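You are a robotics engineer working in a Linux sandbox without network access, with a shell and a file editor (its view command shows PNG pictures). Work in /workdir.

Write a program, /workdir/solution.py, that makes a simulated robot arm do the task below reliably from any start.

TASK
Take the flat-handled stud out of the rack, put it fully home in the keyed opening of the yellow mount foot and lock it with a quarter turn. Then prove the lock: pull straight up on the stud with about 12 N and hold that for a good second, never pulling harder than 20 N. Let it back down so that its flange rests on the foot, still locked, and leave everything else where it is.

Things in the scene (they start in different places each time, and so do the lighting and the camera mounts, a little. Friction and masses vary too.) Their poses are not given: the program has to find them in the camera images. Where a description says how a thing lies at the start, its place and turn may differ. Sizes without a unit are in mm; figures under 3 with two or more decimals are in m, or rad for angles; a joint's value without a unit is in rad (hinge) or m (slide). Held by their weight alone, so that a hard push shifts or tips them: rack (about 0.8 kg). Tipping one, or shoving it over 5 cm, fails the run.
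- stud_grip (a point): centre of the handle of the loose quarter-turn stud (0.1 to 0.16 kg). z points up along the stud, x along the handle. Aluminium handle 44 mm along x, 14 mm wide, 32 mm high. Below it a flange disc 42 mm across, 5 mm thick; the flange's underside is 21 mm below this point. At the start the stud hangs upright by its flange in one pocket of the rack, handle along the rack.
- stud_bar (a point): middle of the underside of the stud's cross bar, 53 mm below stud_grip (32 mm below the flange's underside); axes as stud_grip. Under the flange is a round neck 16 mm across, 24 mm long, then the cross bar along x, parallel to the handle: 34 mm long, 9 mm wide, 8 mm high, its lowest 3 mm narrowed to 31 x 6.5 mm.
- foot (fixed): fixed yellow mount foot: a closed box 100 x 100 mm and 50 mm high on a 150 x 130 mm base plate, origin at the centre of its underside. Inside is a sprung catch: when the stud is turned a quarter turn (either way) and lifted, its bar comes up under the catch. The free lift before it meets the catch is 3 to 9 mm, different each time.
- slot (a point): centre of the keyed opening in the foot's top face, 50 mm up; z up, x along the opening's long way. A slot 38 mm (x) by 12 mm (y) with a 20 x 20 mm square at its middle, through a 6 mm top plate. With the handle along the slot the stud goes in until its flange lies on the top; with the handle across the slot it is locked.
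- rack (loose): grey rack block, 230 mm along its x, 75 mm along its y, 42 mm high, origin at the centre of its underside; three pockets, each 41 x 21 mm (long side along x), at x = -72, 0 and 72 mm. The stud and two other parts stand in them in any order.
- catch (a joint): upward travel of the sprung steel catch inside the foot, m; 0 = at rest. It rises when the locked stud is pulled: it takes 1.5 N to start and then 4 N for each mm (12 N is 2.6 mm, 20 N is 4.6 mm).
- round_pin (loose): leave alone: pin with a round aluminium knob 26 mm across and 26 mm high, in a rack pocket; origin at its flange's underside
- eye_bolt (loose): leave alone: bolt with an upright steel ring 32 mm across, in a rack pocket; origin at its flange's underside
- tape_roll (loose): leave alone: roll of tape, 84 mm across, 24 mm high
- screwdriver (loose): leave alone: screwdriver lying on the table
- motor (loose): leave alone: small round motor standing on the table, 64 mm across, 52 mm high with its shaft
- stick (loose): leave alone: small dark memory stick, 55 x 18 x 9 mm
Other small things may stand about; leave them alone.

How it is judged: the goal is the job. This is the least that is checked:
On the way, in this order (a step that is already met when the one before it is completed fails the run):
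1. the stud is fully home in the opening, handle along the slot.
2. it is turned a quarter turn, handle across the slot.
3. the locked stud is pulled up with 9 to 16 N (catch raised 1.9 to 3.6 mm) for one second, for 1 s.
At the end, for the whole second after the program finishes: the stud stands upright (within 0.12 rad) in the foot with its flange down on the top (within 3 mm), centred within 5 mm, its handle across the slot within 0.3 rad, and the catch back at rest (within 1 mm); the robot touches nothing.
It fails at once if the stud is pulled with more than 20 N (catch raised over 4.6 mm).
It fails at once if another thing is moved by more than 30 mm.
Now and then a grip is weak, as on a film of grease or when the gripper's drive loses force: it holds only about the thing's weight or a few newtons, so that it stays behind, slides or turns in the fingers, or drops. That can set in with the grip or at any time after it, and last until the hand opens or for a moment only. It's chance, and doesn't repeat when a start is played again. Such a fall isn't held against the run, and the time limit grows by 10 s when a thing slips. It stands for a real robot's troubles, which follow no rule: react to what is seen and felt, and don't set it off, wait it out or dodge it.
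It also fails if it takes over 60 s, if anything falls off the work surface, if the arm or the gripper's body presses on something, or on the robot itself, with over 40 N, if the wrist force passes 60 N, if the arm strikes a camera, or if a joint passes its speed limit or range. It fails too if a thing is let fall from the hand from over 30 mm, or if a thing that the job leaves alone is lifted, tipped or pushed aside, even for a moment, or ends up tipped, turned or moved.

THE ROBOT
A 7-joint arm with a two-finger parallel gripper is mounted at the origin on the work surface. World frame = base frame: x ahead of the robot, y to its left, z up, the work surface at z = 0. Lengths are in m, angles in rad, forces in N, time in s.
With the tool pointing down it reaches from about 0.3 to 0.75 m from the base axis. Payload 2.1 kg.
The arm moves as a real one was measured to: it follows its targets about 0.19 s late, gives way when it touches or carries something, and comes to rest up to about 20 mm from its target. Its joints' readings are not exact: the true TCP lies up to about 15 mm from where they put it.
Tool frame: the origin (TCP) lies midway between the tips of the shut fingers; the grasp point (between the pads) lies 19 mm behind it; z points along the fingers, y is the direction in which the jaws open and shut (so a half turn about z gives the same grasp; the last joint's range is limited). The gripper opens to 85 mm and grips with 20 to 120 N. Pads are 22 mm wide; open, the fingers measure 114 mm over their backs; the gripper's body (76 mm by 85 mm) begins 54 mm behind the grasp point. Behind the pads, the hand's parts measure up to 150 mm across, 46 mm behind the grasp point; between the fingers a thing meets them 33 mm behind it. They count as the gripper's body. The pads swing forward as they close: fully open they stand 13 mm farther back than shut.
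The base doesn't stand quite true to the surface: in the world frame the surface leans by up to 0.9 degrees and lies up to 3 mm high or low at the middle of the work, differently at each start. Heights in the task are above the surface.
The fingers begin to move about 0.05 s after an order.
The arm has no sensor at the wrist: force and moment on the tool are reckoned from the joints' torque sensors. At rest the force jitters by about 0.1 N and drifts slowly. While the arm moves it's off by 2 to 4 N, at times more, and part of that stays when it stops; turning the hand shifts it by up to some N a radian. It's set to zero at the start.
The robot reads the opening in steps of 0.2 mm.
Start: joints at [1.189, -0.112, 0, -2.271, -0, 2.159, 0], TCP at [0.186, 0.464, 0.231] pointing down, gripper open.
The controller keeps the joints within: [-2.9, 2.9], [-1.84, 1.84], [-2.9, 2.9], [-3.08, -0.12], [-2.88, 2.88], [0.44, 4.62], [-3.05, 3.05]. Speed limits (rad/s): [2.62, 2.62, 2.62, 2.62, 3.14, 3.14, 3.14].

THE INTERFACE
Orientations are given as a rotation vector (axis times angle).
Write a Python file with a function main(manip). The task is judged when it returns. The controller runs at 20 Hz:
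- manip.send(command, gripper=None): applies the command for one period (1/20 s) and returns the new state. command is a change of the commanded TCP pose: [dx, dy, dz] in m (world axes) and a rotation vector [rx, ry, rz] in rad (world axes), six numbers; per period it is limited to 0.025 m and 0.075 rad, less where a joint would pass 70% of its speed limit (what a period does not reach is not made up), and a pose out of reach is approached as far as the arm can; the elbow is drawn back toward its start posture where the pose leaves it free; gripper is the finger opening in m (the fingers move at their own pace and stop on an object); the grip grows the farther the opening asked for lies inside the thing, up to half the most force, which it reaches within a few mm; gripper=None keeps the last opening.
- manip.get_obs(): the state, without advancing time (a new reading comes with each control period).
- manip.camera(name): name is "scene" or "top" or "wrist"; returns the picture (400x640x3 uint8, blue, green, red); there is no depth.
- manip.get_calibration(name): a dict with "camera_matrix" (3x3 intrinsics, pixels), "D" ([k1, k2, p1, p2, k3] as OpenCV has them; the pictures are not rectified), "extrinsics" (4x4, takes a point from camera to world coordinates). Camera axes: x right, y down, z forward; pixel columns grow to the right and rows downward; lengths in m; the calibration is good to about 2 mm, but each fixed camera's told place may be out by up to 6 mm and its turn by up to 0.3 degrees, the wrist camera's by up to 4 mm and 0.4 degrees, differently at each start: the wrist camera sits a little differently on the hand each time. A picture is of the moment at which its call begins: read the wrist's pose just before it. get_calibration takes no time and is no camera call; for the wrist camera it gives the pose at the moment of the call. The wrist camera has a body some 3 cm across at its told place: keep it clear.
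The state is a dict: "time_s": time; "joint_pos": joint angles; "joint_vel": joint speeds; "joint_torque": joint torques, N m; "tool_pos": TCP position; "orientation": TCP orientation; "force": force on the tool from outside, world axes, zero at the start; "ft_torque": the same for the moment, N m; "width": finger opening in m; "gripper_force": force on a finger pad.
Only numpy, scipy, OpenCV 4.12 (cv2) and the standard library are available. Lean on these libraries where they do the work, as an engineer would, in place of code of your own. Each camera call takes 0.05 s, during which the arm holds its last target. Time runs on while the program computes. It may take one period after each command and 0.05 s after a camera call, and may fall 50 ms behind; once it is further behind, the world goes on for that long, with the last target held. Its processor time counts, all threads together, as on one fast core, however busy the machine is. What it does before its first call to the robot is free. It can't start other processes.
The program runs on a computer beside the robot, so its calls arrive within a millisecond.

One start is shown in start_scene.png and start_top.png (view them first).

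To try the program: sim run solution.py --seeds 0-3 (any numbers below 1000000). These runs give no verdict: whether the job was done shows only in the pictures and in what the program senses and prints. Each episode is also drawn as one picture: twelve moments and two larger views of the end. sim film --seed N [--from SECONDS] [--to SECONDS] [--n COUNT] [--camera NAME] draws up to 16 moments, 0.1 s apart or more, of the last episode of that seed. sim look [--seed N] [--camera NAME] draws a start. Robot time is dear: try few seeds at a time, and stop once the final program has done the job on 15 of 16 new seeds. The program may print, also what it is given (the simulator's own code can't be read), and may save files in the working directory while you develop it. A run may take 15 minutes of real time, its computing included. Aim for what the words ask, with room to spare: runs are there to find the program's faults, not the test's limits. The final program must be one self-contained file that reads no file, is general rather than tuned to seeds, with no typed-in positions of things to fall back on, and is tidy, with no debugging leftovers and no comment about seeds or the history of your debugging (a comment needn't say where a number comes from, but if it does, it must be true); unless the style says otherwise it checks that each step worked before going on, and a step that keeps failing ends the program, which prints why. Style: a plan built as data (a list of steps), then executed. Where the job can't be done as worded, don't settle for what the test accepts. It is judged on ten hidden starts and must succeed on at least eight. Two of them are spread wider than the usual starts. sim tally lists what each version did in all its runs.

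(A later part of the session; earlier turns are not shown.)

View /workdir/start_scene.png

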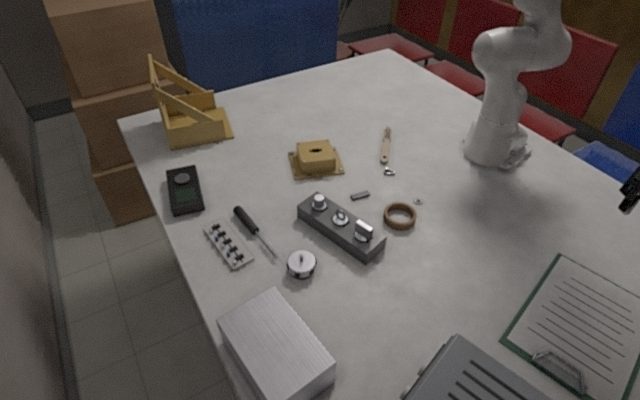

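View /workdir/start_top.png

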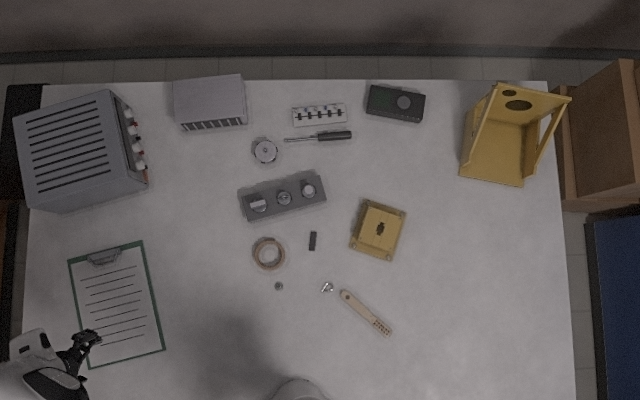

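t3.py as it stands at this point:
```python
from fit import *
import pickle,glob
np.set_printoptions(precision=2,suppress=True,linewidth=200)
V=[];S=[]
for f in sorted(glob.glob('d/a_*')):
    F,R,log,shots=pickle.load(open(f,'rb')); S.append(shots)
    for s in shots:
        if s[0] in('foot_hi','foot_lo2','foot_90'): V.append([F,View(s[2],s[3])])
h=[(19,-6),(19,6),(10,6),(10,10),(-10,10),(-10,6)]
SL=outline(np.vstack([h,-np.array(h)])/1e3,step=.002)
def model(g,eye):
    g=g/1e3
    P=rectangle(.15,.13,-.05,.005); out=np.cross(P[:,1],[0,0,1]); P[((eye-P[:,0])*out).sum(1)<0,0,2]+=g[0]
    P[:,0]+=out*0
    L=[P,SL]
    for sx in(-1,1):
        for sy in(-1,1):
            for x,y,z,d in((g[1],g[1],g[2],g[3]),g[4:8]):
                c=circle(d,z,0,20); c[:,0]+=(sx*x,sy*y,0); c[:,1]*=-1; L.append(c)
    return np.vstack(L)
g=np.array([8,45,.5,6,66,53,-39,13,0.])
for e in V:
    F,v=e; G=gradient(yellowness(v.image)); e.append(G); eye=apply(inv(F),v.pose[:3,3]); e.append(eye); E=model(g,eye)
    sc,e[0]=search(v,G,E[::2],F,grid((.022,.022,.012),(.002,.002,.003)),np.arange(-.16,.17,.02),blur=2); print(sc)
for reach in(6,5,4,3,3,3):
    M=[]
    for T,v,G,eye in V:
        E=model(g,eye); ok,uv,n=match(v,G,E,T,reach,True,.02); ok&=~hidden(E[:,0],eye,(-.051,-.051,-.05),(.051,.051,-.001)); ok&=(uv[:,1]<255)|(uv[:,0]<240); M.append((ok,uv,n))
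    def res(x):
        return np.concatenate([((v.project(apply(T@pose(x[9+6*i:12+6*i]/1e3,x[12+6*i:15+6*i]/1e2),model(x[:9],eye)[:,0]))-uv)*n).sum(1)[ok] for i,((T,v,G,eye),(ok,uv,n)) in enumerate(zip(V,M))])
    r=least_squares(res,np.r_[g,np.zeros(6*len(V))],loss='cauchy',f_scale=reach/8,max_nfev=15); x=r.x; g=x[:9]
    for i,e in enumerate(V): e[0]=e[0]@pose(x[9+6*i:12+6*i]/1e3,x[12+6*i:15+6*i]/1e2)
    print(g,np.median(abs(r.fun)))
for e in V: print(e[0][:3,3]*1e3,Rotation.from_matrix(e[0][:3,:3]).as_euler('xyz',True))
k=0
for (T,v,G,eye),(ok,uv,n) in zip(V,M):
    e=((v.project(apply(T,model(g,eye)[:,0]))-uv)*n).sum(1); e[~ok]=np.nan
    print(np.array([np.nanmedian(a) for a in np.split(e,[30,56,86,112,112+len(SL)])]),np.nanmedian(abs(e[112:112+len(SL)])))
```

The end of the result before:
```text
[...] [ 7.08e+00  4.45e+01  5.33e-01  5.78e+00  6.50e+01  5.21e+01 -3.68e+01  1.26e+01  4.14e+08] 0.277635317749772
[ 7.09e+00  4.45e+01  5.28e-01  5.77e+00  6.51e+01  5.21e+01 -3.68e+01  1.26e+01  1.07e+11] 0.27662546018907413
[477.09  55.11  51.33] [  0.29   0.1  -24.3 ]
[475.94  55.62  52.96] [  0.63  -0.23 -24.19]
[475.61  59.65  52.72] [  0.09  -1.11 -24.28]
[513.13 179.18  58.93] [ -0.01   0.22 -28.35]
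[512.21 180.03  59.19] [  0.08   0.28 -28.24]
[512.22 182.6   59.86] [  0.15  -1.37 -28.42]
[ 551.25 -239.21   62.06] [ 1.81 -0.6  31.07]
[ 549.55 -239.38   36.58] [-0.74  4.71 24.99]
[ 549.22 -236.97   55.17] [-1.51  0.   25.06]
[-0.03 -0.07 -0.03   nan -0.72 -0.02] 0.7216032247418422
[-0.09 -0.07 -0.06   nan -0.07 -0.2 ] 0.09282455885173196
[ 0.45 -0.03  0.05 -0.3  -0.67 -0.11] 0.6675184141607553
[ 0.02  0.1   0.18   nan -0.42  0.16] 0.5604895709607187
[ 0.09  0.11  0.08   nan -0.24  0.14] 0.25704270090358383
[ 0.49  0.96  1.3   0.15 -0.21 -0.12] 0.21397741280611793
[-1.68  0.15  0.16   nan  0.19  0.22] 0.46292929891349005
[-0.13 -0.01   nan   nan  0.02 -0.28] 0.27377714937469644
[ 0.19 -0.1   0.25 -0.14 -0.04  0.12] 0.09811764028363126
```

```bash
cd /workdir; sed -i 's/grid((.022,.022,.012),(.002,.002,.003))/grid((.034,.034,.012),(.002,.002,.006))/; s/print(sc)/print(sc,(inv(F)@e[0])[:3,3]*1e3)/; s/print(g,/print(g[:8],/' t3.py; cat >> t3.py <<'E'
o=[]
for T,v,G,eye in V[3:]:
    im=cv2.resize(v.image,None,fx=2,fy=2,interpolation=cv2.INTER_CUBIC)
    for q in v.project(apply(T,model(g,eye)[:,0])): cv2.circle(im,tuple((q*2+.5).round().astype(int)),1,(0,0,255),-1)
    o.append(im[50:700,320:1040])
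cv2.imwrite('m.png',np.vstack([np.hstack(o[:3]),np.hstack(o[3:])]))
E
python3 t3.py 2>/dev/null
```

View /workdir/m.png

```text
0.6359700911585289 [ 8. -4.  0.]
0.4910294830007398 [ 6. -4.  0.]
0.5653731061018086 [4. 0. 0.]
0.6160672462091545 [ 8. -4.  6.]
0.3903572185860823 [ 6. -4. 12.]
0.50126304808791 [ 6. -2. 12.]
0.6106226015618217 [  2. -26.   0.]
0.43637321926515943 [  2. -26.   6.]
0.49758145499652245 [  4. -20.   6.]
[  7.31  44.57   0.74   5.6   65.11  52.18 -36.65  12.38] 0.33354649163826744
[  7.37  44.59   0.78   5.71  65.1   52.18 -36.7   12.49] 0.31233350435802804
[  7.31  44.59   0.71   5.71  65.11  52.17 -36.73  12.48] 0.3010296033471771
[  7.12  44.57   0.65   5.69  65.11  52.16 -36.86  12.47] 0.27121755875714526
[  7.07  44.56   0.63   5.69  65.11  52.16 -36.89  12.47] 0.2739372986829635
[  7.04  44.56   0.62   5.69  65.11  52.15 -36.91  12.47] 0.27162516697184247
[477.09  55.08  51.3 ] [  0.33   0.09 -24.3 ]
[475.89  55.63  53.12] [  0.66  -0.29 -24.19]
[475.6   59.64  52.7 ] [  0.12  -1.09 -24.29]
[513.12 179.15  58.95] [  0.03   0.22 -28.35]
[512.2  180.01  59.24] [  0.1    0.28 -28.25]
[512.2  182.6   59.92] [  0.12  -1.36 -28.42]
[ 549.56 -244.43   54.58] [-1.16  1.08 24.96]
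[ 549.28 -243.54   54.81] [-0.9   1.16 25.05]
[ 549.24 -236.96   55.14] [-1.5   0.02 25.06]
[-0.02 -0.05 -0.     nan -0.74 -0.06] 0.7439414766054944
[-0.18 -0.07 -0.06   nan -0.07 -0.27] 0.0883030055986639
[ 0.49 -0.    0.06 -0.2  -0.7  -0.2 ] 0.6968768547827306
[ 0.03  0.11  0.2    nan -0.42  0.1 ] 0.5442401204513927
[ 0.07  0.12  0.1    nan -0.29  0.07] 0.29318318649427966
[ 0.54  0.92  1.31  0.19 -0.17 -0.14] 0.17965862478935427
[ 0.01  0.02 -0.01 -0.07 -0.72  0.23] 0.7211432111793293
[-0.34 -0.05  0.06 -0.25 -0.76  0.08] 0.7636586779559456
[ 0.25 -0.04  0.29 -0.08 -0.04  0.07] 0.10660776684782877
```

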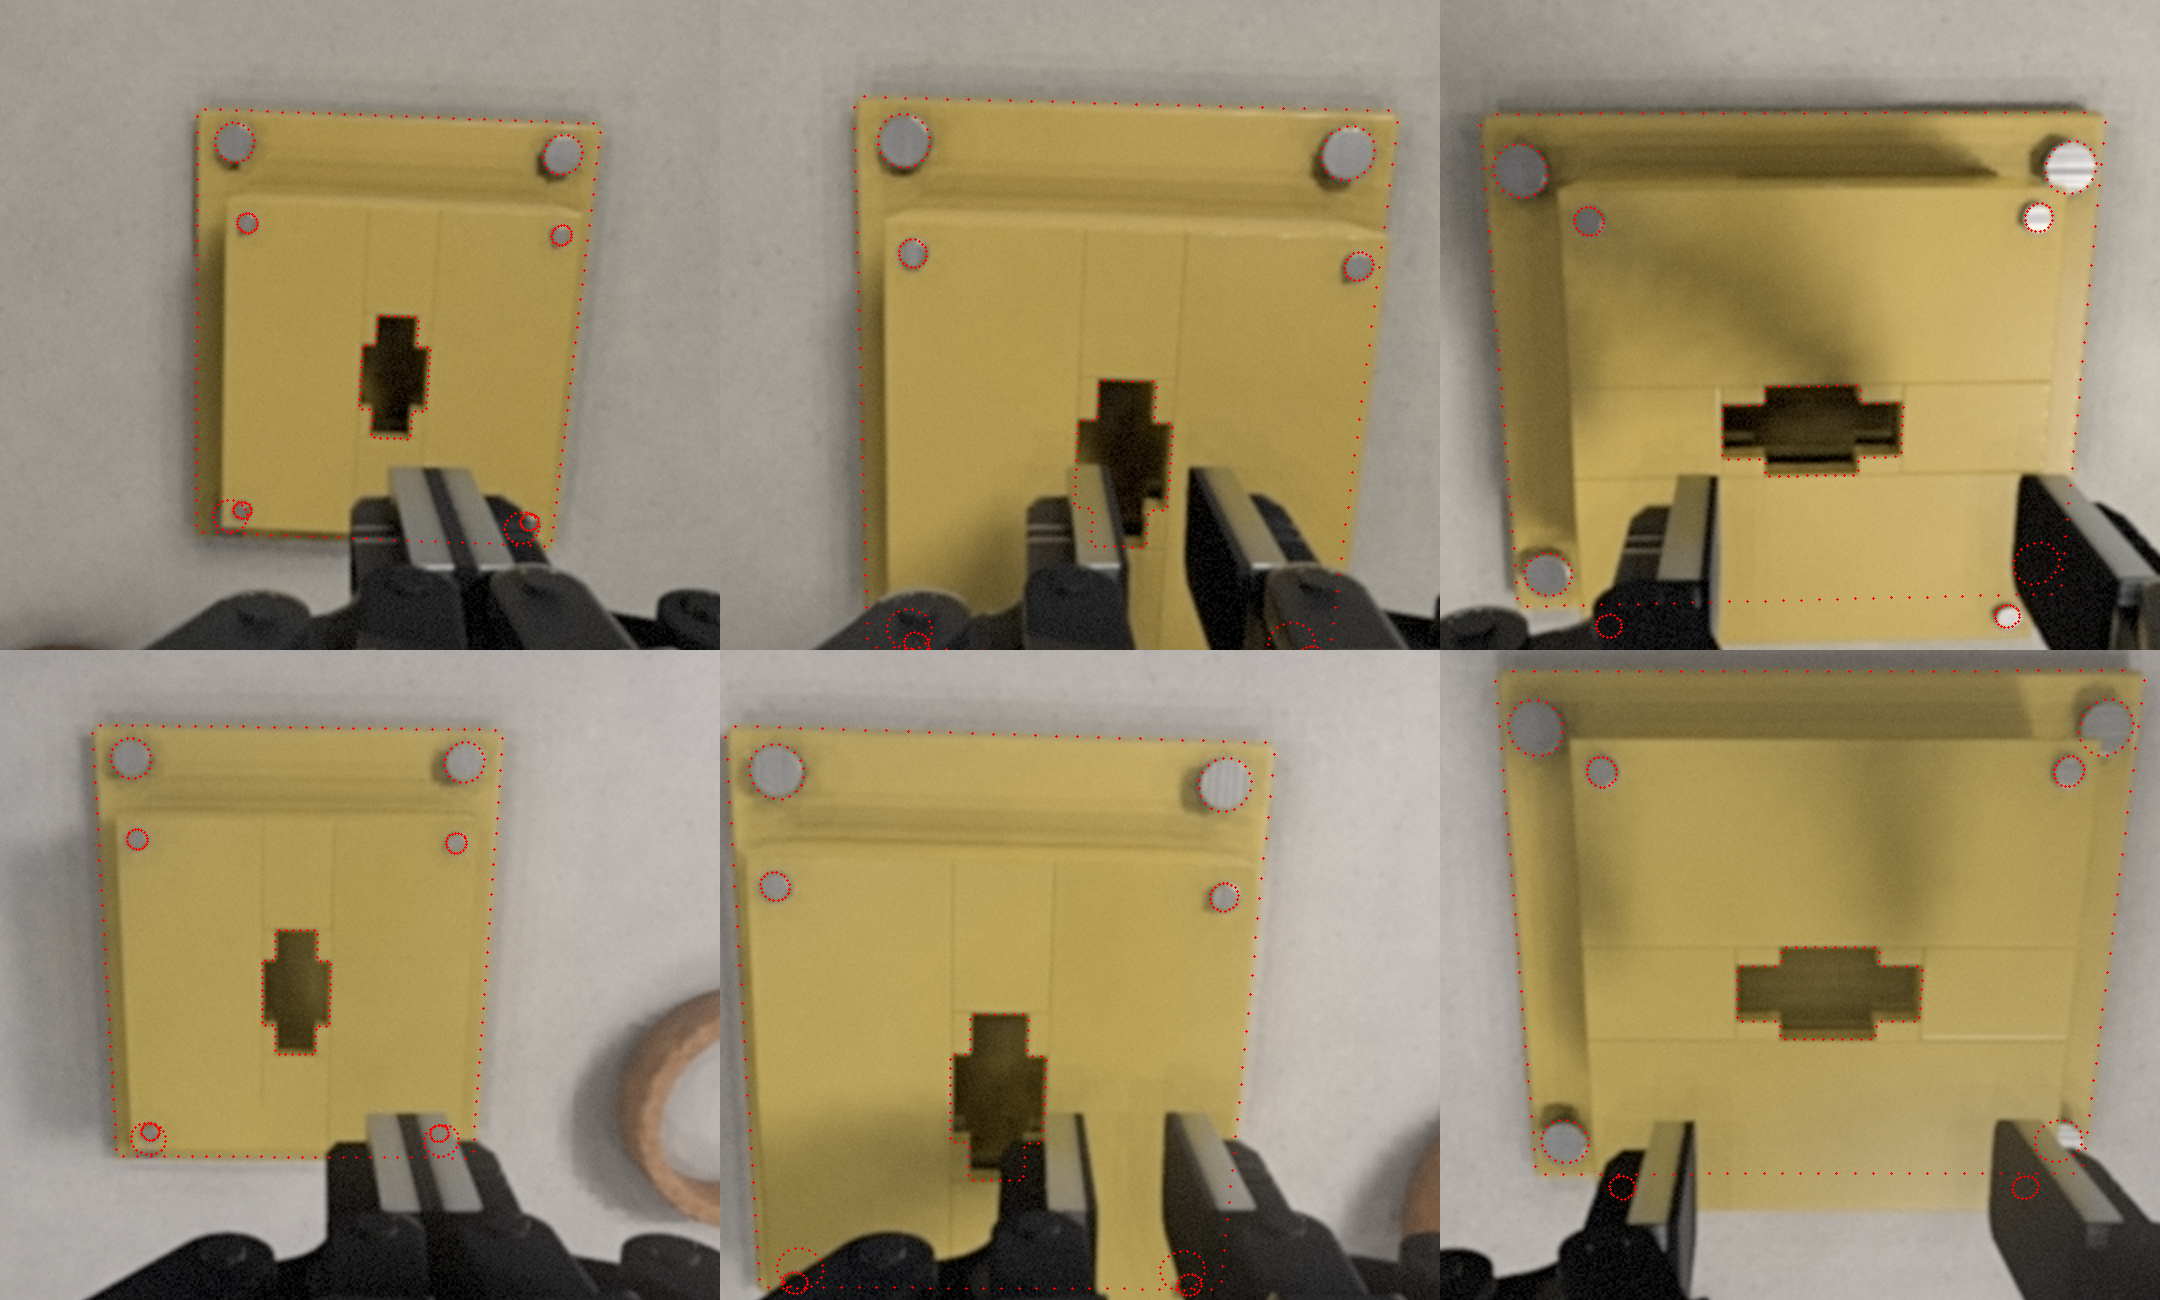

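```bash
cd /workdir; cat > s1.py <<'E'
"""Move the quarter-turn stud from the rack into the mount foot, lock it and prove the lock.

The top camera finds the rack and the foot roughly. Everything precise comes from fitting
edge models to wrist pictures. The job itself is the list PLAN at the end of the file.

Poses are 4x4 matrices, lengths in m. Frames, all with z up and x the long way:
foot: centre of the slot; rack: centre of its top; stud: centre of the flange's underside.
"""
from collections import Counter, deque
from typing import Callable, NamedTuple

import cv2
import numpy as np
from numpy.linalg import inv, norm
from scipy import fft
from scipy.optimize import least_squares
from scipy.spatial.transform import Rotation

# The parts.
FOOT_TOP = 0.050
RACK_TOP = 0.042
POCKETS = (-0.072, 0.0, 0.072)
HANDLE_WIDTH = 0.014
STUD_DEPTH = 0.032             # flange's underside to the bar's underside
CATCH_PRELOAD = 1.5            # N
CATCH_RATE = 4000.0            # N/m

# The robot.
PERIOD = 0.05
LAG_PERIODS = 4
REACH = (0.25, 0.82)
FULL_OPENING = 0.085
WRIST_RANGE = 2.7              # how much of the last joint's range is used

# The job.
AREA_CENTRE = np.array([0.5, 0.0])
AREA_HALF = np.array([0.4, 0.7])
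APPROACH_OPENING = 0.050
GRIP_HEIGHT = 0.009            # fingertips above the flange's underside
CARRY_LIFT = 0.090             # takes the bar over the rack's other parts
SEAT_FORCE = 6.0
PULL_FORCE = 12.0
PULL_HOLD = 1.8                # s


class StepFailed(Exception):
    """A step did not have the effect it should have."""


def require(condition, reason):
    if not condition:
        raise StepFailed(reason)


# ---------------------------------------------------------------- poses

def pose(position=(0, 0, 0), rotation=(0, 0, 0)):
    matrix = np.eye(4)
    matrix[:3, :3] = Rotation.from_rotvec(rotation).as_matrix()
    matrix[:3, 3] = position
    return matrix


def up(height):
    return pose((0, 0, height))


def spin(angle):
    return pose(rotation=(0, 0, angle))


def apply(frame, points):
    return np.asarray(points) @ frame[:3, :3].T + frame[:3, 3]


def difference(a, b):
    """The shift and turn, in world axes, that take pose b to pose a."""
    turn = Rotation.from_matrix(a[:3, :3] @ b[:3, :3].T).as_rotvec()
    return np.r_[a[:3, 3] - b[:3, 3], turn]


def displaced(frame, change):
    result = pose(frame[:3, 3] + change[:3], change[3:])
    result[:3, :3] = result[:3, :3] @ frame[:3, :3]
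    return result


def heading(frame):
    return np.arctan2(frame[1, 0], frame[0, 0])


def lean(frame):
    return np.arccos(np.clip(frame[2, 2], -1, 1))


def wrap(angle, period=2 * np.pi):
    return (angle + period / 2) % period - period / 2


DOWN = pose(rotation=(np.pi, 0, 0))
GRIP = up(GRIP_HEIGHT) @ DOWN  # the tool in the stud's frame


# ---------------------------------------------------------------- edge models
# A model is an (n, 2, 3) array of points and tangents. Where an edge's sign is used,
# its brighter side lies to the left of the tangent as the camera sees it.

def line(start, end, step=0.002, trim=0.0):
    start, end = np.array(start, float), np.array(end, float)
    length = norm(end - start)
    count = max(1, round(length / step))
    shares = trim + (1 - 2 * trim) * (np.arange(count) + 0.5) / count
    return np.array([(start + s * (end - start), (end - start) / length) for s in shares])


def polygon(corners, z=0.0, step=0.002):
    following = np.roll(corners, -1, axis=0)
    return np.vstack([line((*a, z), (*b, z), step) for a, b in zip(corners, following)])


def corners(x, y):
    return [(x, y), (-x, y), (-x, -y), (x, -y)]


def circle(diameter, centre, count):
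    angle = np.arange(count) * 2 * np.pi / count
    radial = np.c_[np.cos(angle), np.sin(angle), np.zeros(count)]
    return np.stack([centre + radial * diameter / 2, np.cross((0, 0, 1), radial)], axis=1)


def signed(edges, sign):
    return edges * [[1], [sign]]


def facing(edges, eye):
    """Which points of an anticlockwise outline have the eye on their outer side."""
    return ((eye - edges[:, 0]) * np.cross(edges[:, 1], (0, 0, 1))).sum(1) > 0


def behind_box(points, eye, low, high):
    ray = eye - points + 1e-12
    a, b = (low - points) / ray, (high - points) / ray
    return np.maximum(np.minimum(a, b).max(1), 0) < np.maximum(a, b).min(1)


HALF_SLOT = np.array([(19, -6), (19, 6), (10, 6), (10, 10), (-10, 10), (-10, 6)]) / 1000
FOOT_PLATE = polygon(corners(0.075, 0.065), -FOOT_TOP, 0.007)
FOOT_MARKS = np.vstack(
    [polygon(np.vstack([HALF_SLOT, -HALF_SLOT]), step=0.003)]
    + [signed(circle(0.0057, (*c, 0.0006), 20), -1) for c in corners(0.0446, 0.0446)]
    + [signed(circle(0.0125, (*c, -0.0369), 20), -1) for c in corners(0.0651, 0.0522)])
RACK_OUTLINE = polygon(corners(0.115, 0.0375), step=0.003)
RACK_FLANGES = np.vstack([circle(0.040, (x, 0, 0.004), 48) for x in POCKETS])
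FLANGE_UNDERSIDE = circle(0.042, (0, 0, 0), 64)
STUD_HEAD = np.vstack(
    [circle(0.042, (0, 0, 0.005), 64), polygon(corners(0.022, 0.007), 0.037, 0.0015)]
    + [line((*c, 0.005), (*c, 0.037), 0.003) for c in corners(0.022, 0.007)])


def foot_edges(eye):
    """The base plate's silhouette, the slot and the screw heads, as seen from eye."""
    plate = FOOT_PLATE.copy()
    plate[~facing(plate, eye), 0, 2] += 0.007
    edges = np.vstack([plate, FOOT_MARKS])
    return edges[~behind_box(edges[:, 0], eye, (-0.052, -0.052, -0.05), (0.052, 0.052, -0.001))]


def rack_edges(eye):
    return np.vstack([RACK_OUTLINE, RACK_FLANGES[::2]])


def stud_edges(eye):
    edges = np.vstack([STUD_HEAD, FLANGE_UNDERSIDE[facing(FLANGE_UNDERSIDE, eye)]])
    handle = (-0.0217, -0.0067, 0.005), (0.0217, 0.0067, 0.0367)
    return edges[~behind_box(edges[:, 0], eye, *handle)]


def pad_edges(eye):
    """The fully open pads in the tool frame: dark faces with light flanks."""
    x, tip, back = 0.0109, -0.013, -0.0504
    edges = []
    for side in (-1, 1):
        face, seam, rear = side * (FULL_OPENING / 2 + np.array([0, 0.0009, 0.0063]))
        strokes = [((-x, face, tip), (x, face, tip), 0.002),
                   ((x, face, tip), (x, face, tip - 0.02), 0.0025),
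                   ((-x, seam, back), (-x, seam, tip), 0.0025),
                   ((-x, rear, back), (-x, seam, back), 0.0006),
                   ((-x, rear, tip - 0.016), (-x, rear, back), 0.0025),
                   ((-0.0086, rear, tip), (-0.0086, face, tip), 0.001)]
        edges += [signed(line(*stroke, trim=0.15), side) for stroke in strokes]
    return np.vstack(edges)


def brightness(image):
    return np.log(cv2.cvtColor(image, cv2.COLOR_BGR2GRAY).astype(np.float32) + 30)


def yellowness(image):
    blue, green, red = cv2.split(image.astype(np.float32) + 8)
    return np.log((red + green) / (2 * blue))


class Model(NamedTuple):
    name: str
    edges: Callable     # eye position in the thing's frame -> visible edges
    channel: Callable   # picture -> the channel in which the edges show
    polar: bool         # whether it is known which side of each edge is brighter
    contrast: float     # weakest gradient that counts as an edge


FOOT = Model("foot", foot_edges, yellowness, True, 0.02)
PADS = Model("finger pads", pad_edges, brightness, True, 0.02)
RACK = Model("rack", rack_edges, brightness, False, 0.015)
STUD = Model("stud", stud_edges, brightness, False, 0.012)


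# ---------------------------------------------------------------- vision

def gradient(channel):
    """Image gradient as complex numbers."""
    smooth = cv2.GaussianBlur(channel, (0, 0), 0.7)
    return (cv2.Scharr(smooth, -1, 1, 0) + 1j * cv2.Scharr(smooth, -1, 0, 1)) / 32


def directions(slope, contrast):
    """Unit gradient on edges, fading to zero on plain surfaces."""
    return slope / np.sqrt(np.abs(slope) ** 2 + contrast ** 2)


def as_pairs(values):
    return np.ascontiguousarray(values, np.complex64)[..., None].view(np.float32)


def as_complex(pairs):
    return pairs.view(np.complex64)[..., 0]


def grid(spans, steps):
    axes = [np.arange(-round(s / d), round(s / d) + 1) * d for s, d in zip(spans, steps)]
    return np.stack(np.meshgrid(*axes), -1).reshape(-1, len(axes))


class View:
    """A picture with its camera. Pixel positions are complex: column + 1j * row."""

    def __init__(self, image, calibration):
        self.image = image
        self.matrix = np.array(calibration["camera_matrix"])
        self.distortion = np.array(calibration["D"])
        self.pose = np.array(calibration["extrinsics"])
        self.slopes = {}

    def slope(self, model):
        if model.channel not in self.slopes:
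            self.slopes[model.channel] = gradient(model.channel(self.image))
        return self.slopes[model.channel]

    def project(self, frame, points):
        local = apply(inv(self.pose) @ frame, points)
        ideal = (local[..., 0] + 1j * local[..., 1]) / local[..., 2]
        k1, k2, _, _, k3 = self.distortion
        bent = ideal * np.polyval([k3, k2, k1, 1], ideal.real ** 2 + ideal.imag ** 2)
        (fx, _, cx), (_, fy, cy), _ = self.matrix
        return fx * bent.real + cx + 1j * (fy * bent.imag + cy)

    def plan(self, height, resolution):
        """The work area at a height, drawn to scale, and each pixel's place as x + 1j * y."""
        origin = AREA_CENTRE - AREA_HALF
        size = [round(2 * half / resolution) for half in AREA_HALF]
        rays = (inv(self.pose) @ pose((*origin, height)))[:3, [0, 1, 3]]
        rays[:, :2] *= resolution
        maps = cv2.initUndistortRectifyMap(
            self.matrix, self.distortion, inv(rays), np.eye(3), size, cv2.CV_32FC1)
        image = cv2.remap(self.image, *maps, cv2.INTER_LINEAR, borderMode=cv2.BORDER_REPLICATE)
        rows, columns = np.indices(image.shape[:2])
        return image, complex(*origin) + resolution * (columns + 1j * rows)

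    def visible(self, model, frame):
        edges = model.edges(apply(inv(frame), self.pose[:3, 3]))
        pixel = self.project(frame, edges[:, 0])
        rows, columns = self.image.shape[:2]
        return edges[(abs(pixel.real - columns / 2) < columns / 2 - 3)
                     & (abs(pixel.imag - rows / 2) < rows / 2 - 3)]

    def normals(self, frame, edges):
        pixel = self.project(frame, edges[:, 0])
        tangent = self.project(frame, edges[:, 0] + 1e-4 * edges[:, 1]) - pixel
        return pixel, -1j * tangent / np.abs(tangent)

    def search(self, model, frames, shifts, blur=1.2):
        """Try each frame at each shift (in its own axes); return the best score and pose."""
        power = 1 if model.polar else 2
        field = directions(self.slope(model), model.contrast) ** power
        field = cv2.GaussianBlur(as_pairs(field), (0, 0), blur)
        best = -1.0, frames[0]
        for frame in frames:
            edges = self.visible(model, frame)[::2]
            if len(edges) < 10:
                continue
            _, normal = self.normals(frame, edges)
            pixels = self.project(frame, edges[:, 0] + shifts[:, None])
            seen = as_complex(cv2.remap(field, as_pairs(pixels), None, cv2.INTER_LINEAR))
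            scores = (seen * normal.conj() ** power).real.mean(1)
            if scores.max() > best[0]:
                best = scores.max(), frame @ pose(shifts[scores.argmax()])
        return best

    def match(self, model, frame, edges, reach):
        """Look up to reach pixels across each edge: found or not, where, and its normal."""
        pixel, normal = self.normals(frame, edges)
        offsets = np.arange(-reach - 1, reach + 2)
        probes = pixel[:, None] + offsets * normal[:, None]
        seen = cv2.remap(as_pairs(self.slope(model)), as_pairs(probes), None, cv2.INTER_CUBIC)
        seen = as_complex(seen) * normal[:, None].conj()
        across = seen.real if model.polar else np.abs(seen.real)
        before, here, after = across[:, :-2], across[:, 1:-1], across[:, 2:]
        peak = ((here > before) & (here >= after) & (here > model.contrast)
                & (here > 0.85 * np.abs(seen[:, 1:-1])))
        nearness = np.exp(-(offsets[1:-1] / (reach + 1)) ** 2)
        pick = np.arange(len(edges)), (peak * np.sqrt(np.abs(here)) * nearness).argmax(1)
        fraction = (before - after)[pick] / np.minimum(2 * (before + after - 2 * here)[pick], -1e-9)
        return peak[pick], pixel + (offsets[1:-1][pick[1]] + fraction) * normal, normal

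    def fit(self, model, frame, spread, prior=None, reaches=(7, 4, 2), least=0.5):
        """Refine a pose, held to the prior within spread (three shifts, three turns)."""
        prior = frame if prior is None else prior
        spread = np.array(spread)
        state = difference(inv(prior) @ frame, np.eye(4)) / spread
        edges = self.visible(model, frame)
        require(len(edges) >= 20, f"the {model.name} is out of view")

        def placed(x):
            return prior @ pose(*np.split(x * spread, 2))

        for reach in reaches:
            found, target, normal = self.match(model, placed(state), edges, reach)

            def residuals(x):
                miss = ((self.project(placed(x), edges[:, 0]) - target) * normal.conj()).real[found]
                return np.r_[miss / (1 + (4 * miss / reach) ** 2) ** 0.35, x]

            state = least_squares(residuals, state, method="lm", ftol=1e-3).x
        share = self.match(model, placed(state), edges, 1)[0].mean()
        require(share >= least, f"only {share:.0%} of the edges of the {model.name} were seen")
        return placed(state)


class WristView(View):
    """A wrist picture, which leaves out whatever the fingers cover."""

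    def __init__(self, image, calibration, tool, opening, mount_error):
        super().__init__(image, calibration)
        self.tool, self.opening = tool, opening
        self.pose[:3, 3] -= tool[:3, :3] @ mount_error

    def visible(self, model, frame):
        edges = super().visible(model, frame)
        if model is PADS:
            return edges
        points = apply(inv(self.tool) @ frame, edges[:, 0])
        eye = apply(inv(self.tool), self.pose[:3, 3])
        face, tip = self.opening / 2 + 0.0005, -0.013 * (self.opening / FULL_OPENING) ** 3
        pad = (-0.011, face, -0.06), (0.012, face + 0.008, tip)
        finger = (-0.011, face + 0.005, -0.06), (0.012, face + 0.017, tip - 0.008)
        links = (-0.019, face, -0.085), (0.019, 0.08, tip - 0.042)
        covered = [behind_box(points * mirror, eye * mirror, *box)
                   for box in (pad, finger, links) for mirror in ((1, 1, 1), (1, -1, 1))]
        return edges[~np.any(covered, axis=0)]


def within_reach(places):
    return (np.abs(places) > REACH[0]) & (np.abs(places) < REACH[1])


def spot_foot(view):
    """The foot's rough pose: a slot-sized dark hole amid a foot-sized yellow patch."""
    resolution = 0.002
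    image, places = view.plan(FOOT_TOP, resolution)
    hsv = cv2.cvtColor(cv2.GaussianBlur(image, (0, 0), 1), cv2.COLOR_BGR2HSV)
    yellow = cv2.inRange(hsv, (9, 70, 40), (40, 255, 255)) > 0
    red = image[..., 2]
    dark = (red < 0.7 * cv2.medianBlur(red, 35)) & (cv2.blur(yellow * 1.0, (35, 35)) > 0.6)
    found = []
    for contour in cv2.findContours(dark.astype(np.uint8), cv2.RETR_LIST, cv2.CHAIN_APPROX_NONE)[0]:
        m = cv2.moments(contour)
        if not 200e-6 < m["m00"] * resolution ** 2 < 1000e-6:
            continue
        place = places[round(m["m01"] / m["m00"]), round(m["m10"] / m["m00"])]
        distance = np.abs(places - place)
        score = (yellow[abs(distance - 0.042) < 0.017].mean()
                 - yellow[abs(distance - 0.115) < 0.01].mean())
        if within_reach(place) and score > 0.6:
            yaw = np.arctan2(2 * m["mu11"], m["mu20"] - m["mu02"]) / 2
            found.append((score, pose((place.real, place.imag, FOOT_TOP)) @ spin(yaw)))
    require(found, "the top camera shows no yellow foot")
    return max(found, key=lambda item: item[0])[1]


def spot_racks(view):
    """Likely rack poses, best first: its outline with three flanges in a row inside."""
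    resolution = 0.003
    image, places = view.plan(RACK_TOP, resolution)
    shape = [fft.next_fast_len(n) for n in places.shape]
    spectrum = fft.fft2(directions(gradient(brightness(image)), 0.02) ** 2, shape)

    def agreement(edges, yaw):
        points, tangents = (edges[..., 0] + 1j * edges[..., 1]).T * np.exp(1j * yaw)
        cells = np.round(points / resolution)
        kernel = np.zeros(shape, np.complex64)
        np.add.at(kernel, (cells.imag.astype(int), cells.real.astype(int)), -tangents ** 2)
        total = fft.ifft2(spectrum * fft.fft2(kernel).conj()).real
        return np.maximum(total[:places.shape[0], :places.shape[1]], 0) / len(edges)

    reachable = within_reach(places)
    found = []
    for yaw in np.radians(np.arange(0, 180, 2)):
        score = agreement(RACK_OUTLINE, yaw) * agreement(RACK_FLANGES, yaw) * reachable
        found.append((score.max(), places.flat[score.argmax()], yaw))
    racks = []
    for _, place, yaw in sorted(found, key=lambda item: -item[0]):
        if all(abs(place - complex(*rack[:2, 3])) > 0.04 for rack in racks):
            racks.append(pose((place.real, place.imag, RACK_TOP)) @ spin(yaw))
    return racks


E
cat > s2.py <<'E'
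# ---------------------------------------------------------------- the arm

class Arm:
    """Leads the measured tool pose to a goal; an integrator takes up sag and joint friction."""

    GAIN = 0.15                                           # per period
    DEAD_BAND = np.r_[[0.0002] * 3, [0.002] * 3]
    TRIM_RATE = np.r_[[0.0006] * 3, [0.003] * 3]
    TRIM_LIMIT = np.r_[0.03, 0.03, 0.06, [0.15] * 3]

    def __init__(self, manip):
        self.manip = manip
        self.command = self.goal = self.tool
        self.goals = deque([self.goal] * LAG_PERIODS, LAG_PERIODS)
        self.trim = np.zeros(6)
        self.mount_error = np.zeros(3)

    @property
    def state(self):
        return self.manip.get_obs()

    @property
    def tool(self):
        state = self.state
        return pose(state["tool_pos"], state["orientation"])

    @property
    def lift(self):
        """The upward force on the tool."""
        return self.state["force"][2]

    def look(self):
        tool, opening = self.tool, self.state["width"]
        calibration = self.manip.get_calibration("wrist")
        return WristView(self.manip.camera("wrist"), calibration, tool, opening, self.mount_error)

    def look_from_top(self):
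        return View(self.manip.camera("top"), self.manip.get_calibration("top"))

    def step(self, goal=None, opening=None, rise=None):
        """One period. With rise given the height is not regulated: its command shifts by rise."""
        self.goal = self.goal if goal is None else goal
        error = difference(self.goals[0], self.tool)
        error -= np.clip(error, -self.DEAD_BAND, self.DEAD_BAND)
        correction = np.clip(self.GAIN * error, -self.TRIM_RATE, self.TRIM_RATE)
        if rise is not None:
            correction[2] = rise
        self.trim = np.clip(self.trim + correction, -self.TRIM_LIMIT, self.TRIM_LIMIT)
        command = displaced(self.goal, self.trim)
        self.manip.send(difference(command, self.command), opening)
        self.command = command
        self.goals.append(self.goal)

    def path(self, goal, speed=0.25, turn_rate=0.85):
        """The poses, one a period, of a smooth move at these mean speeds."""
        start, change = self.goal, difference(goal, self.goal)
        distance = norm(change[:3])
        duration = max(distance / speed, norm(change[3:]) / turn_rate, 2 * np.sqrt(distance))
        count = int(duration / PERIOD) + 1
        return [displaced(start, change * (1 - np.cos(np.pi * k / count)) / 2)
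                for k in range(1, count + 1)]

    def move(self, goal, opening=None, **speeds):
        for waypoint in self.path(goal, **speeds):
            self.step(waypoint, opening)

    def wait(self, seconds, **orders):
        for _ in range(round(seconds / PERIOD)):
            self.step(**orders)

    def settle(self, tolerance=0.004, patience=1.5):
        """Wait until the tool is nearly still at its goal."""
        for _ in range(round(patience / PERIOD)):
            before = self.tool
            self.step()
            miss = difference(self.goal, self.tool)
            if (norm(miss[:3]) < tolerance and norm(miss[3:]) < 15 * tolerance
                    and norm(difference(before, self.tool)[:3]) < tolerance / 8):
                return
        require(norm(miss[:3]) < 0.01, "the arm did not reach its goal")

    def accept_height(self):
        """Make the present height the goal's, without changing the command."""
        shift = self.tool[2, 3] - self.goal[2, 3]
        self.goal = up(shift) @ self.goal
        self.goals.extend([self.goal] * LAG_PERIODS)
        self.trim[2] -= shift

    def easiest(self, frames):
        """Of frames to point the tool down on, the one that keeps the wrist in its range
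        and the camera, which sits on the tool's -x side, toward the robot's front."""
        joint, tool = self.state["joint_pos"][6], self.tool

        def cost(frame):
            swing = np.angle(complex(*frame[:2, 3]) / complex(*tool[:2, 3]))
            wrist = joint + swing - wrap(heading(frame) - heading(tool))
            camera = apply(frame, (-0.07, 0, 0))[:2]
            return abs(wrist) > WRIST_RANGE, norm(camera - (REACH[0], 0))

        return min(frames, key=cost)


def either_way(frame):
    return [frame, frame @ spin(np.pi)]


def fan(frame, span, step, axis=(0, 0, 1)):
    return [frame @ pose(rotation=angle * np.array(axis)) for angle in grid([span], [step])]


# ---------------------------------------------------------------- the job

class Job:
    """The steps of the job and what they have learnt about the scene."""

    def __init__(self, manip):
        self.arm = Arm(manip)
        self.rack_guesses = []
        self.foot = self.rack = self.stud = None   # world poses
        self.held = None                           # the stud in the tool frame

    def find(self, view, model, guess):
        _, frame = view.search(model, fan(guess, 0.12, 0.03),
                               grid((0.036, 0.036, 0.008), (0.003, 0.003, 0.008)), blur=2.5)
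        return view.fit(model, frame, (0.01, 0.01, 0.01, 0.01, 0.01, 0.05))

    def track_foot(self, view):
        self.foot = view.fit(FOOT, self.foot, (0.004, 0.004, 0.004, 0.001, 0.001, 0.02))

    def refind_foot(self, view):
        _, self.foot = view.search(FOOT, [self.foot], grid((0.01, 0.01, 0.006), (0.002, 0.002, 0.003)), 2.5)
        self.track_foot(view)

    def track_stud(self, view, span):
        _, frame = view.search(STUD, fan(self.stud, 0.12, 0.04), grid((span, span, 0), [0.0007] * 3))
        self.stud = view.fit(STUD, frame, (0.003, 0.003, 0.001, 0.003, 0.003, 0.05), reaches=(3, 2))

    def survey(self):
        view = self.arm.look_from_top()
        self.foot = self.arm.easiest(either_way(spot_foot(view)))
        self.rack_guesses = spot_racks(view)

    def calibrate(self):
        self.arm.move(self.foot @ pose((0.005, 0.01, 0.11)) @ DOWN, FULL_OPENING)
        self.arm.settle()
        view = self.arm.look()
        _, frame = view.search(PADS, [view.tool], grid([0.007] * 3, [0.001] * 3))
        frame = view.fit(PADS, frame, [0.004] * 3 + [1e-4] * 3, reaches=(4, 2))
        self.arm.mount_error += (inv(view.tool) @ frame)[:3, 3]

    def inspect_foot(self):
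        self.foot = self.find(self.arm.look(), FOOT, self.foot)

    def inspect_rack(self):
        guess = self.arm.easiest(either_way(self.rack_guesses.pop(0)))
        self.arm.move(guess @ pose((-0.02, 0.005, 0.17)) @ DOWN, FULL_OPENING)
        self.arm.settle()
        view = self.arm.look()
        self.rack = self.find(view, RACK, guess)
        shifts = grid((0.006, 0.005, 0), [0.001] * 3)
        ranked = sorted((view.search(STUD, fan(self.rack @ pose((x, 0, 0)), 0.12, 0.06), shifts, 0.7)
                         for x in POCKETS), key=lambda item: -item[0])
        print([round(r[0],2) for r in ranked])
        self.stud = ranked[0][1]

    def grip(self):
        arm = self.arm
        arm.move(self.stud @ up(0.045) @ GRIP, APPROACH_OPENING)
        arm.settle(0.003)
        self.track_stud(arm.look(), 0.006)
        arm.move(self.stud @ GRIP, speed=0.045)
        arm.settle(0.001)
        arm.look()
        arm.wait(0.7, opening=0.0)
        arm.look()
        self.held = inv(arm.tool) @ self.stud
        self.held[1,3]=0

    def lift(self):
        self.arm.move(self.stud @ up(CARRY_LIFT) @ GRIP, speed=0.08)
        self.arm.look()

    def carry(self):
        arm = self.arm
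        arm.move(self.foot @ up(CARRY_LIFT - 0.005) @ inv(self.held))
        arm.move(self.foot @ up(STUD_DEPTH + 0.012) @ inv(self.held), speed=0.07)
        arm.settle(0.003)
        self.refind_foot(arm.look())
        arm.move(self.foot @ up(STUD_DEPTH + 0.004) @ inv(self.held), speed=0.02)
        arm.settle(0.001)
        self.track_foot(arm.look())

    def insert(self):
        arm = self.arm
        self.tare = arm.lift
        for waypoint in arm.path(self.foot @ up(-0.002) @ inv(self.held), speed=0.025):
            arm.step(waypoint)
            if arm.lift - self.tare > 8: break
        for _ in range(40):
            arm.step(rise=-0.0005)
            if arm.lift - self.tare > SEAT_FORCE: break
        arm.accept_height()
        self.track_foot(arm.look())
        require((inv(self.foot) @ arm.tool @ self.held)[2, 3] < 0.005, "not home")

    def turn(self):
        arm = self.arm
        locked = arm.easiest([self.foot @ spin(np.pi / 2), self.foot @ spin(-np.pi / 2)])
        for waypoint in arm.path(locked @ inv(self.held)):
            arm.step(up(arm.goal[2,3]-waypoint[2,3]) @ waypoint, rise=0)
        arm.wait(0.5, rise=0)
        self.track_foot(arm.look())

    def pull(self):
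        arm = self.arm
        for k in range(120):
            arm.step(rise=0.0005)
            if k%3==0: arm.look()
            if self.tare-arm.lift>12: break
        for k in range(10):
            arm.wait(.15,rise=0); arm.look()
        for k in range(120):
            arm.step(rise=-0.0007)
            if k%3==0: arm.look()
            if arm.lift-self.tare>4: break
        arm.accept_height()
        arm.wait(.5,opening=APPROACH_OPENING)
        arm.move(up(.06)@arm.goal,speed=.08); arm.settle(); arm.look()

PLAN=[Job.survey,Job.calibrate,Job.inspect_foot,Job.inspect_rack,Job.grip,Job.lift,Job.carry,Job.insert,Job.turn,Job.pull]
def main(manip):
    cv2.setNumThreads(1)
    job=Job(manip)
    for s in PLAN:
        getattr(job,s.__name__)()
E
cat > dbg.py <<'E'

import pickle, traceback
np.set_printoptions(precision=1,suppress=True,linewidth=200,floatmode='fixed')
def show(T): return None if T is None else np.r_[T[:3,3]*1e3,Rotation.from_matrix(T[:3,:3]).as_euler('xyz',True)]
class Rec:
    def __init__(s,m): s.m=m; s.log=[]; s.shots=[]; s.fits=[]; s.tag=''; s.job=None
    def get_obs(s): return s.m.get_obs()
    def get_calibration(s,n): return s.m.get_calibration(n)
    def camera(s,n):
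        o=s.m.get_obs(); c=s.m.get_calibration(n); im=s.m.camera(n); j=s.job
        s.shots.append(dict(tag=s.tag,n=n,im=im,cal=c,o=o,mount=j.arm.mount_error.copy(),foot=j.foot,stud=j.stud,held=j.held,rack=j.rack)); return im
    def send(s,c,g=None):
        o=s.m.send(c,g); s.log.append((s.tag,o,s.job.arm.goal,s.job.arm.trim.copy())); return o
_main=main
def main(m):
    r=Rec(m)
    def wrapm(name,f):
        def g(job,*a,**k):
            r.job=job; r.tag=name
            try: return f(job,*a,**k)
            finally:
                x=''
                if name=='calibrate': x=job.arm.mount_error*1e3
                elif name=='inspect_foot': x=show(job.foot)
                elif name=='inspect_rack': x=show(job.stud)
                elif job.held is not None: x='held %s'%show(GRIP@job.held)+('' if name in('grip','lift') else ' rel %s'%show(inv(job.foot)@job.arm.tool@job.held))
                print('%.1f'%m.get_obs()['time_s'],name,x,'w%.1f'%(m.get_obs()['width']*1e3))
        return g
    for i,s in enumerate(PLAN):
        if callable(s): setattr(Job,s.__name__,wrapm(s.__name__,s))
        else: PLAN[i]=s._replace(**{k:wrapm(v.__name__,v) for k,v in s._asdict().items() if callable(v)})
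    fit=View.fit
    def fit2(v,model,*a,**k):
        T=fit(v,model,*a,**k); r.fits.append((len(r.shots)-1,model.name,T,v.project(T,v.visible(model,T)[:,0]))); return T
    View.fit=fit2
    try: _main(r)
    except Exception: print(traceback.format_exc())
    finally:
        name='d/r_%04d.pkl'%(int(r.shots[0]['cal']['extrinsics'][0][3]*1e7)%10000); print(name)
        pickle.dump((r.log,r.shots,r.fits),open(name,'wb'))
E
cat > mk.sh <<'E'
cat s1.py s2.py > solution.py; cat solution.py dbg.py > dev.py
E
cat > ov.py <<'E'
import sys,pickle,cv2,numpy as np
o=[]
for a in sys.argv[1:]:
    f,idx=a.split(':'); log,shots,fits=pickle.load(open(f'd/r_{f}.pkl','rb'))
    for i in eval(f'[{idx}]'):
        if i>=len(shots): continue
        i%=len(shots); s=shots[i]; im=cv2.resize(s['im'],None,fx=1.5,fy=1.5,interpolation=cv2.INTER_CUBIC)
        for k,n,T,P in fits:
            if k==i:
                for p in P: cv2.circle(im,(round(p.real*1.5+.25),round(p.imag*1.5+.25)),0,(0,0,255),-1)
        im=im[40:560,280:760].copy(); cv2.putText(im,f"{f}:{i} {s['tag']} {s['o']['time_s']:.1f}",(5,15),0,.5,(255,0,0)); o.append(im)
while len(o)%4: o.append(o[0]*0)
cv2.imwrite('m.png',np.vstack([np.hstack(o[i:i+4]) for i in range(0,len(o),4)]))
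E
sh mk.sh; sim run dev.py --seeds 0-2
```

```text
seed 0: ran (22.41 s, 0.51 s of it while the program computed)
  peaks (forces smoothed over 0.04 s; joint_speed as a share of its limit): {'wrist_N': 7.78, 'joint_speed': 0.2}
  printed:
    0.3 survey  w85.3
    3.9 calibrate [ 1.0  1.0 -2.0] w84.9
    4.0 inspect_foot [511.8 180.5  58.0  -0.0  -0.0 -28.7] w84.9
    [np.float64(0.63), np.float64(0.37), np.float64(0.33)]
    6.8 inspect_rack [ 548.7 -242.2   50.0    0.0   -0.0  -68.0] w84.9
    12.4 grip held [-1.8 -0.0  0.3 -0.3  0.3 -0.3] w13.0
    13.6 lift held [-1.8 -0.0  0.3 -0.3  0.3 -0.3] w13.0
    19.4 carry held [-1.8 -0.0  0.3 -0.3  0.3 -0.3] rel [-1.3 -1.8 35.5 -0.5  0.3 -0.1] w13.0
    21.1 insert held [-1.8 -0.0  0.3 -0.3  0.3 -0.3] rel [ 1.4  1.7  3.0  0.2 -0.1 -0.0] w13.0
    Traceback (most recent call last):
      File "/workdir/dev.py", line 696, in main
        try: _main(r)
             ~~~~~^^^
      File "/workdir/dev.py", line 660, in main
        getattr(job,s.__name__)()
        ~~~~~~~~~~~~~~~~~~~~~~~^^
      File "/workdir/dev.py", line 680, in g
        try: return f(job,*a,**k)
                    ~^^^^^^^^^^^^
      File "/workdir/dev.py", line 628, in insert
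        self.track_foot(arm.look())
        ~~~~~~~~~~~~~~~^^^^^^^^^^^^
      File "/workdir/dev.py", line 553, in track_foot
        self.foot = view.fit(FOOT, self.foot, (0.004, 0.004, 0.004, 0.001, 0.001, 0.02))
                    ~~~~~~~~^^^^^^^^^^^^^^^^^^^^^^^^^^^^^^^^^^^^^^^^^^^^^^^^^^^^^^^^^^^^
      File "/workdir/dev.py", line 694, in fit2
        T=fit(v,model,*a,**k); r.fits.append((len(r.shots)-1,model.name,T,v.project(T,v.visible(model,T)[:,0]))); return T
      File "/workdir/dev.py", line 344, in fit
        require(share >= least, f"only {share:.0%} of the edges of the {model.name} were seen")
        ~~~~~~~^^^^^^^^^^^^^^^^^^^^^^^^^^^^^^^^^^^^^^^^^^^^^^^^^^^^^^^^^^^^^^^^^^^^^^^^^^^^^^^^
      File "/workdir/dev.py", line 52, in require
        raise StepFailed(reason)
    program.StepFailed: only 34% of the edges of the foot were seen
    
    d/r_5086.pkl
seed 1: ran (19.39 s, 0.44 s of it while the program computed)
  peaks (forces smoothed over 0.04 s; joint_speed as a share of its limit): {'wrist_N': 11.4, 'joint_speed': 0.31}
  printed:
    0.3 survey  w85.3
    5.0 calibrate [ 0.0  5.0 -2.0] w84.9
    5.1 inspect_foot [ 547.6 -239.7   50.0   -0.0    0.0   25.1] w84.9
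    [np.float64(0.53), np.float64(0.29), np.float64(0.24)]
    7.7 inspect_rack [596.6  84.0  50.0   0.0   0.0  92.6] w84.9
    13.3 grip held [ 0.0 -0.0  0.4  0.3  0.1 -0.1] w12.8
    14.5 lift held [ 0.0 -0.0  0.4  0.3  0.1 -0.1] w12.8
    18.1 carry held [ 0.0 -0.0  0.4  0.3  0.1 -0.1] rel [ 1.8 -3.0 39.1 -0.4 -0.3  0.4] w12.8
    Traceback (most recent call last):
      File "/workdir/dev.py", line 696, in main
        try: _main(r)
             ~~~~~^^^
      File "/workdir/dev.py", line 660, in main
        getattr(job,s.__name__)()
        ~~~~~~~~~~~~~~~~~~~~~~~^^
      File "/workdir/dev.py", line 680, in g
        try: return f(job,*a,**k)
                    ~^^^^^^^^^^^^
      File "/workdir/dev.py", line 613, in carry
        self.refind_foot(arm.look())
        ~~~~~~~~~~~~~~~~^^^^^^^^^^^^
      File "/workdir/dev.py", line 557, in refind_foot
        self.track_foot(view)
        ~~~~~~~~~~~~~~~^^^^^^
      File "/workdir/dev.py", line 553, in track_foot
        self.foot = view.fit(FOOT, self.foot, (0.004, 0.004, 0.004, 0.001, 0.001, 0.02))
                    ~~~~~~~~^^^^^^^^^^^^^^^^^^^^^^^^^^^^^^^^^^^^^^^^^^^^^^^^^^^^^^^^^^^^
      File "/workdir/dev.py", line 694, in fit2
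        T=fit(v,model,*a,**k); r.fits.append((len(r.shots)-1,model.name,T,v.project(T,v.visible(model,T)[:,0]))); return T
      File "/workdir/dev.py", line 344, in fit
        require(share >= least, f"only {share:.0%} of the edges of the {model.name} were seen")
        ~~~~~~~^^^^^^^^^^^^^^^^^^^^^^^^^^^^^^^^^^^^^^^^^^^^^^^^^^^^^^^^^^^^^^^^^^^^^^^^^^^^^^^^
      File "/workdir/dev.py", line 52, in require
        raise StepFailed(reason)
    program.StepFailed: only 42% of the edges of the foot were seen
    
    d/r_8273.pkl
seed 2: ran (19.01 s, 0.46 s of it while the program computed)
  peaks (forces smoothed over 0.04 s; joint_speed as a share of its limit): {'wrist_N': 2.88, 'joint_speed': 0.37}
  printed:
    0.3 survey  w85.3
    3.9 calibrate [ 1.0  2.0 -2.0] w84.9
    4.0 inspect_foot [476.3  56.8  50.0   0.0  -0.0 -23.8] w84.9
    [np.float64(0.63), np.float64(0.39), np.float64(0.35)]
    7.4 inspect_rack [ 593.8 -335.9   42.0    0.0    0.0 -107.7] w84.9
    12.8 grip held [-0.5 -0.0  0.2 -0.1 -0.1 -0.4] w13.2
    14.0 lift held [-0.5 -0.0  0.2 -0.1 -0.1 -0.4] w13.2
    17.7 carry held [-0.5 -0.0  0.2 -0.1 -0.1 -0.4] rel [ 2.3 -0.7 45.7  0.4 -0.4 -0.1] w13.2
    Traceback (most recent call last):
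      File "/workdir/dev.py", line 696, in main
        try: _main(r)
             ~~~~~^^^
      File "/workdir/dev.py", line 660, in main
        getattr(job,s.__name__)()
        ~~~~~~~~~~~~~~~~~~~~~~~^^
      File "/workdir/dev.py", line 680, in g
        try: return f(job,*a,**k)
                    ~^^^^^^^^^^^^
      File "/workdir/dev.py", line 613, in carry
        self.refind_foot(arm.look())
        ~~~~~~~~~~~~~~~~^^^^^^^^^^^^
      File "/workdir/dev.py", line 557, in refind_foot
        self.track_foot(view)
        ~~~~~~~~~~~~~~~^^^^^^
      File "/workdir/dev.py", line 553, in track_foot
        self.foot = view.fit(FOOT, self.foot, (0.004, 0.004, 0.004, 0.001, 0.001, 0.02))
                    ~~~~~~~~^^^^^^^^^^^^^^^^^^^^^^^^^^^^^^^^^^^^^^^^^^^^^^^^^^^^^^^^^^^^
      File "/workdir/dev.py", line 694, in fit2
        T=fit(v,model,*a,**k); r.fits.append((len(r.shots)-1,model.name,T,v.project(T,v.visible(model,T)[:,0]))); return T
      File "/workdir/dev.py", line 344, in fit
        require(share >= least, f"only {share:.0%} of the edges of the {model.name} were seen")
        ~~~~~~~^^^^^^^^^^^^^^^^^^^^^^^^^^^^^^^^^^^^^^^^^^^^^^^^^^^^^^^^^^^^^^^^^^^^^^^^^^^^^^^^
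      File "/workdir/dev.py", line 52, in require
        raise StepFailed(reason)
    program.StepFailed: only 42% of the edges of the foot were seen
    
    d/r_8974.pkl
seed 0 drawn, picture: /workdir/pics/film_7_0.png
seed 1 drawn, picture: /workdir/pics/film_7_1.png
seed 2 drawn, picture: /workdir/pics/film_7_2.png
3 run
```

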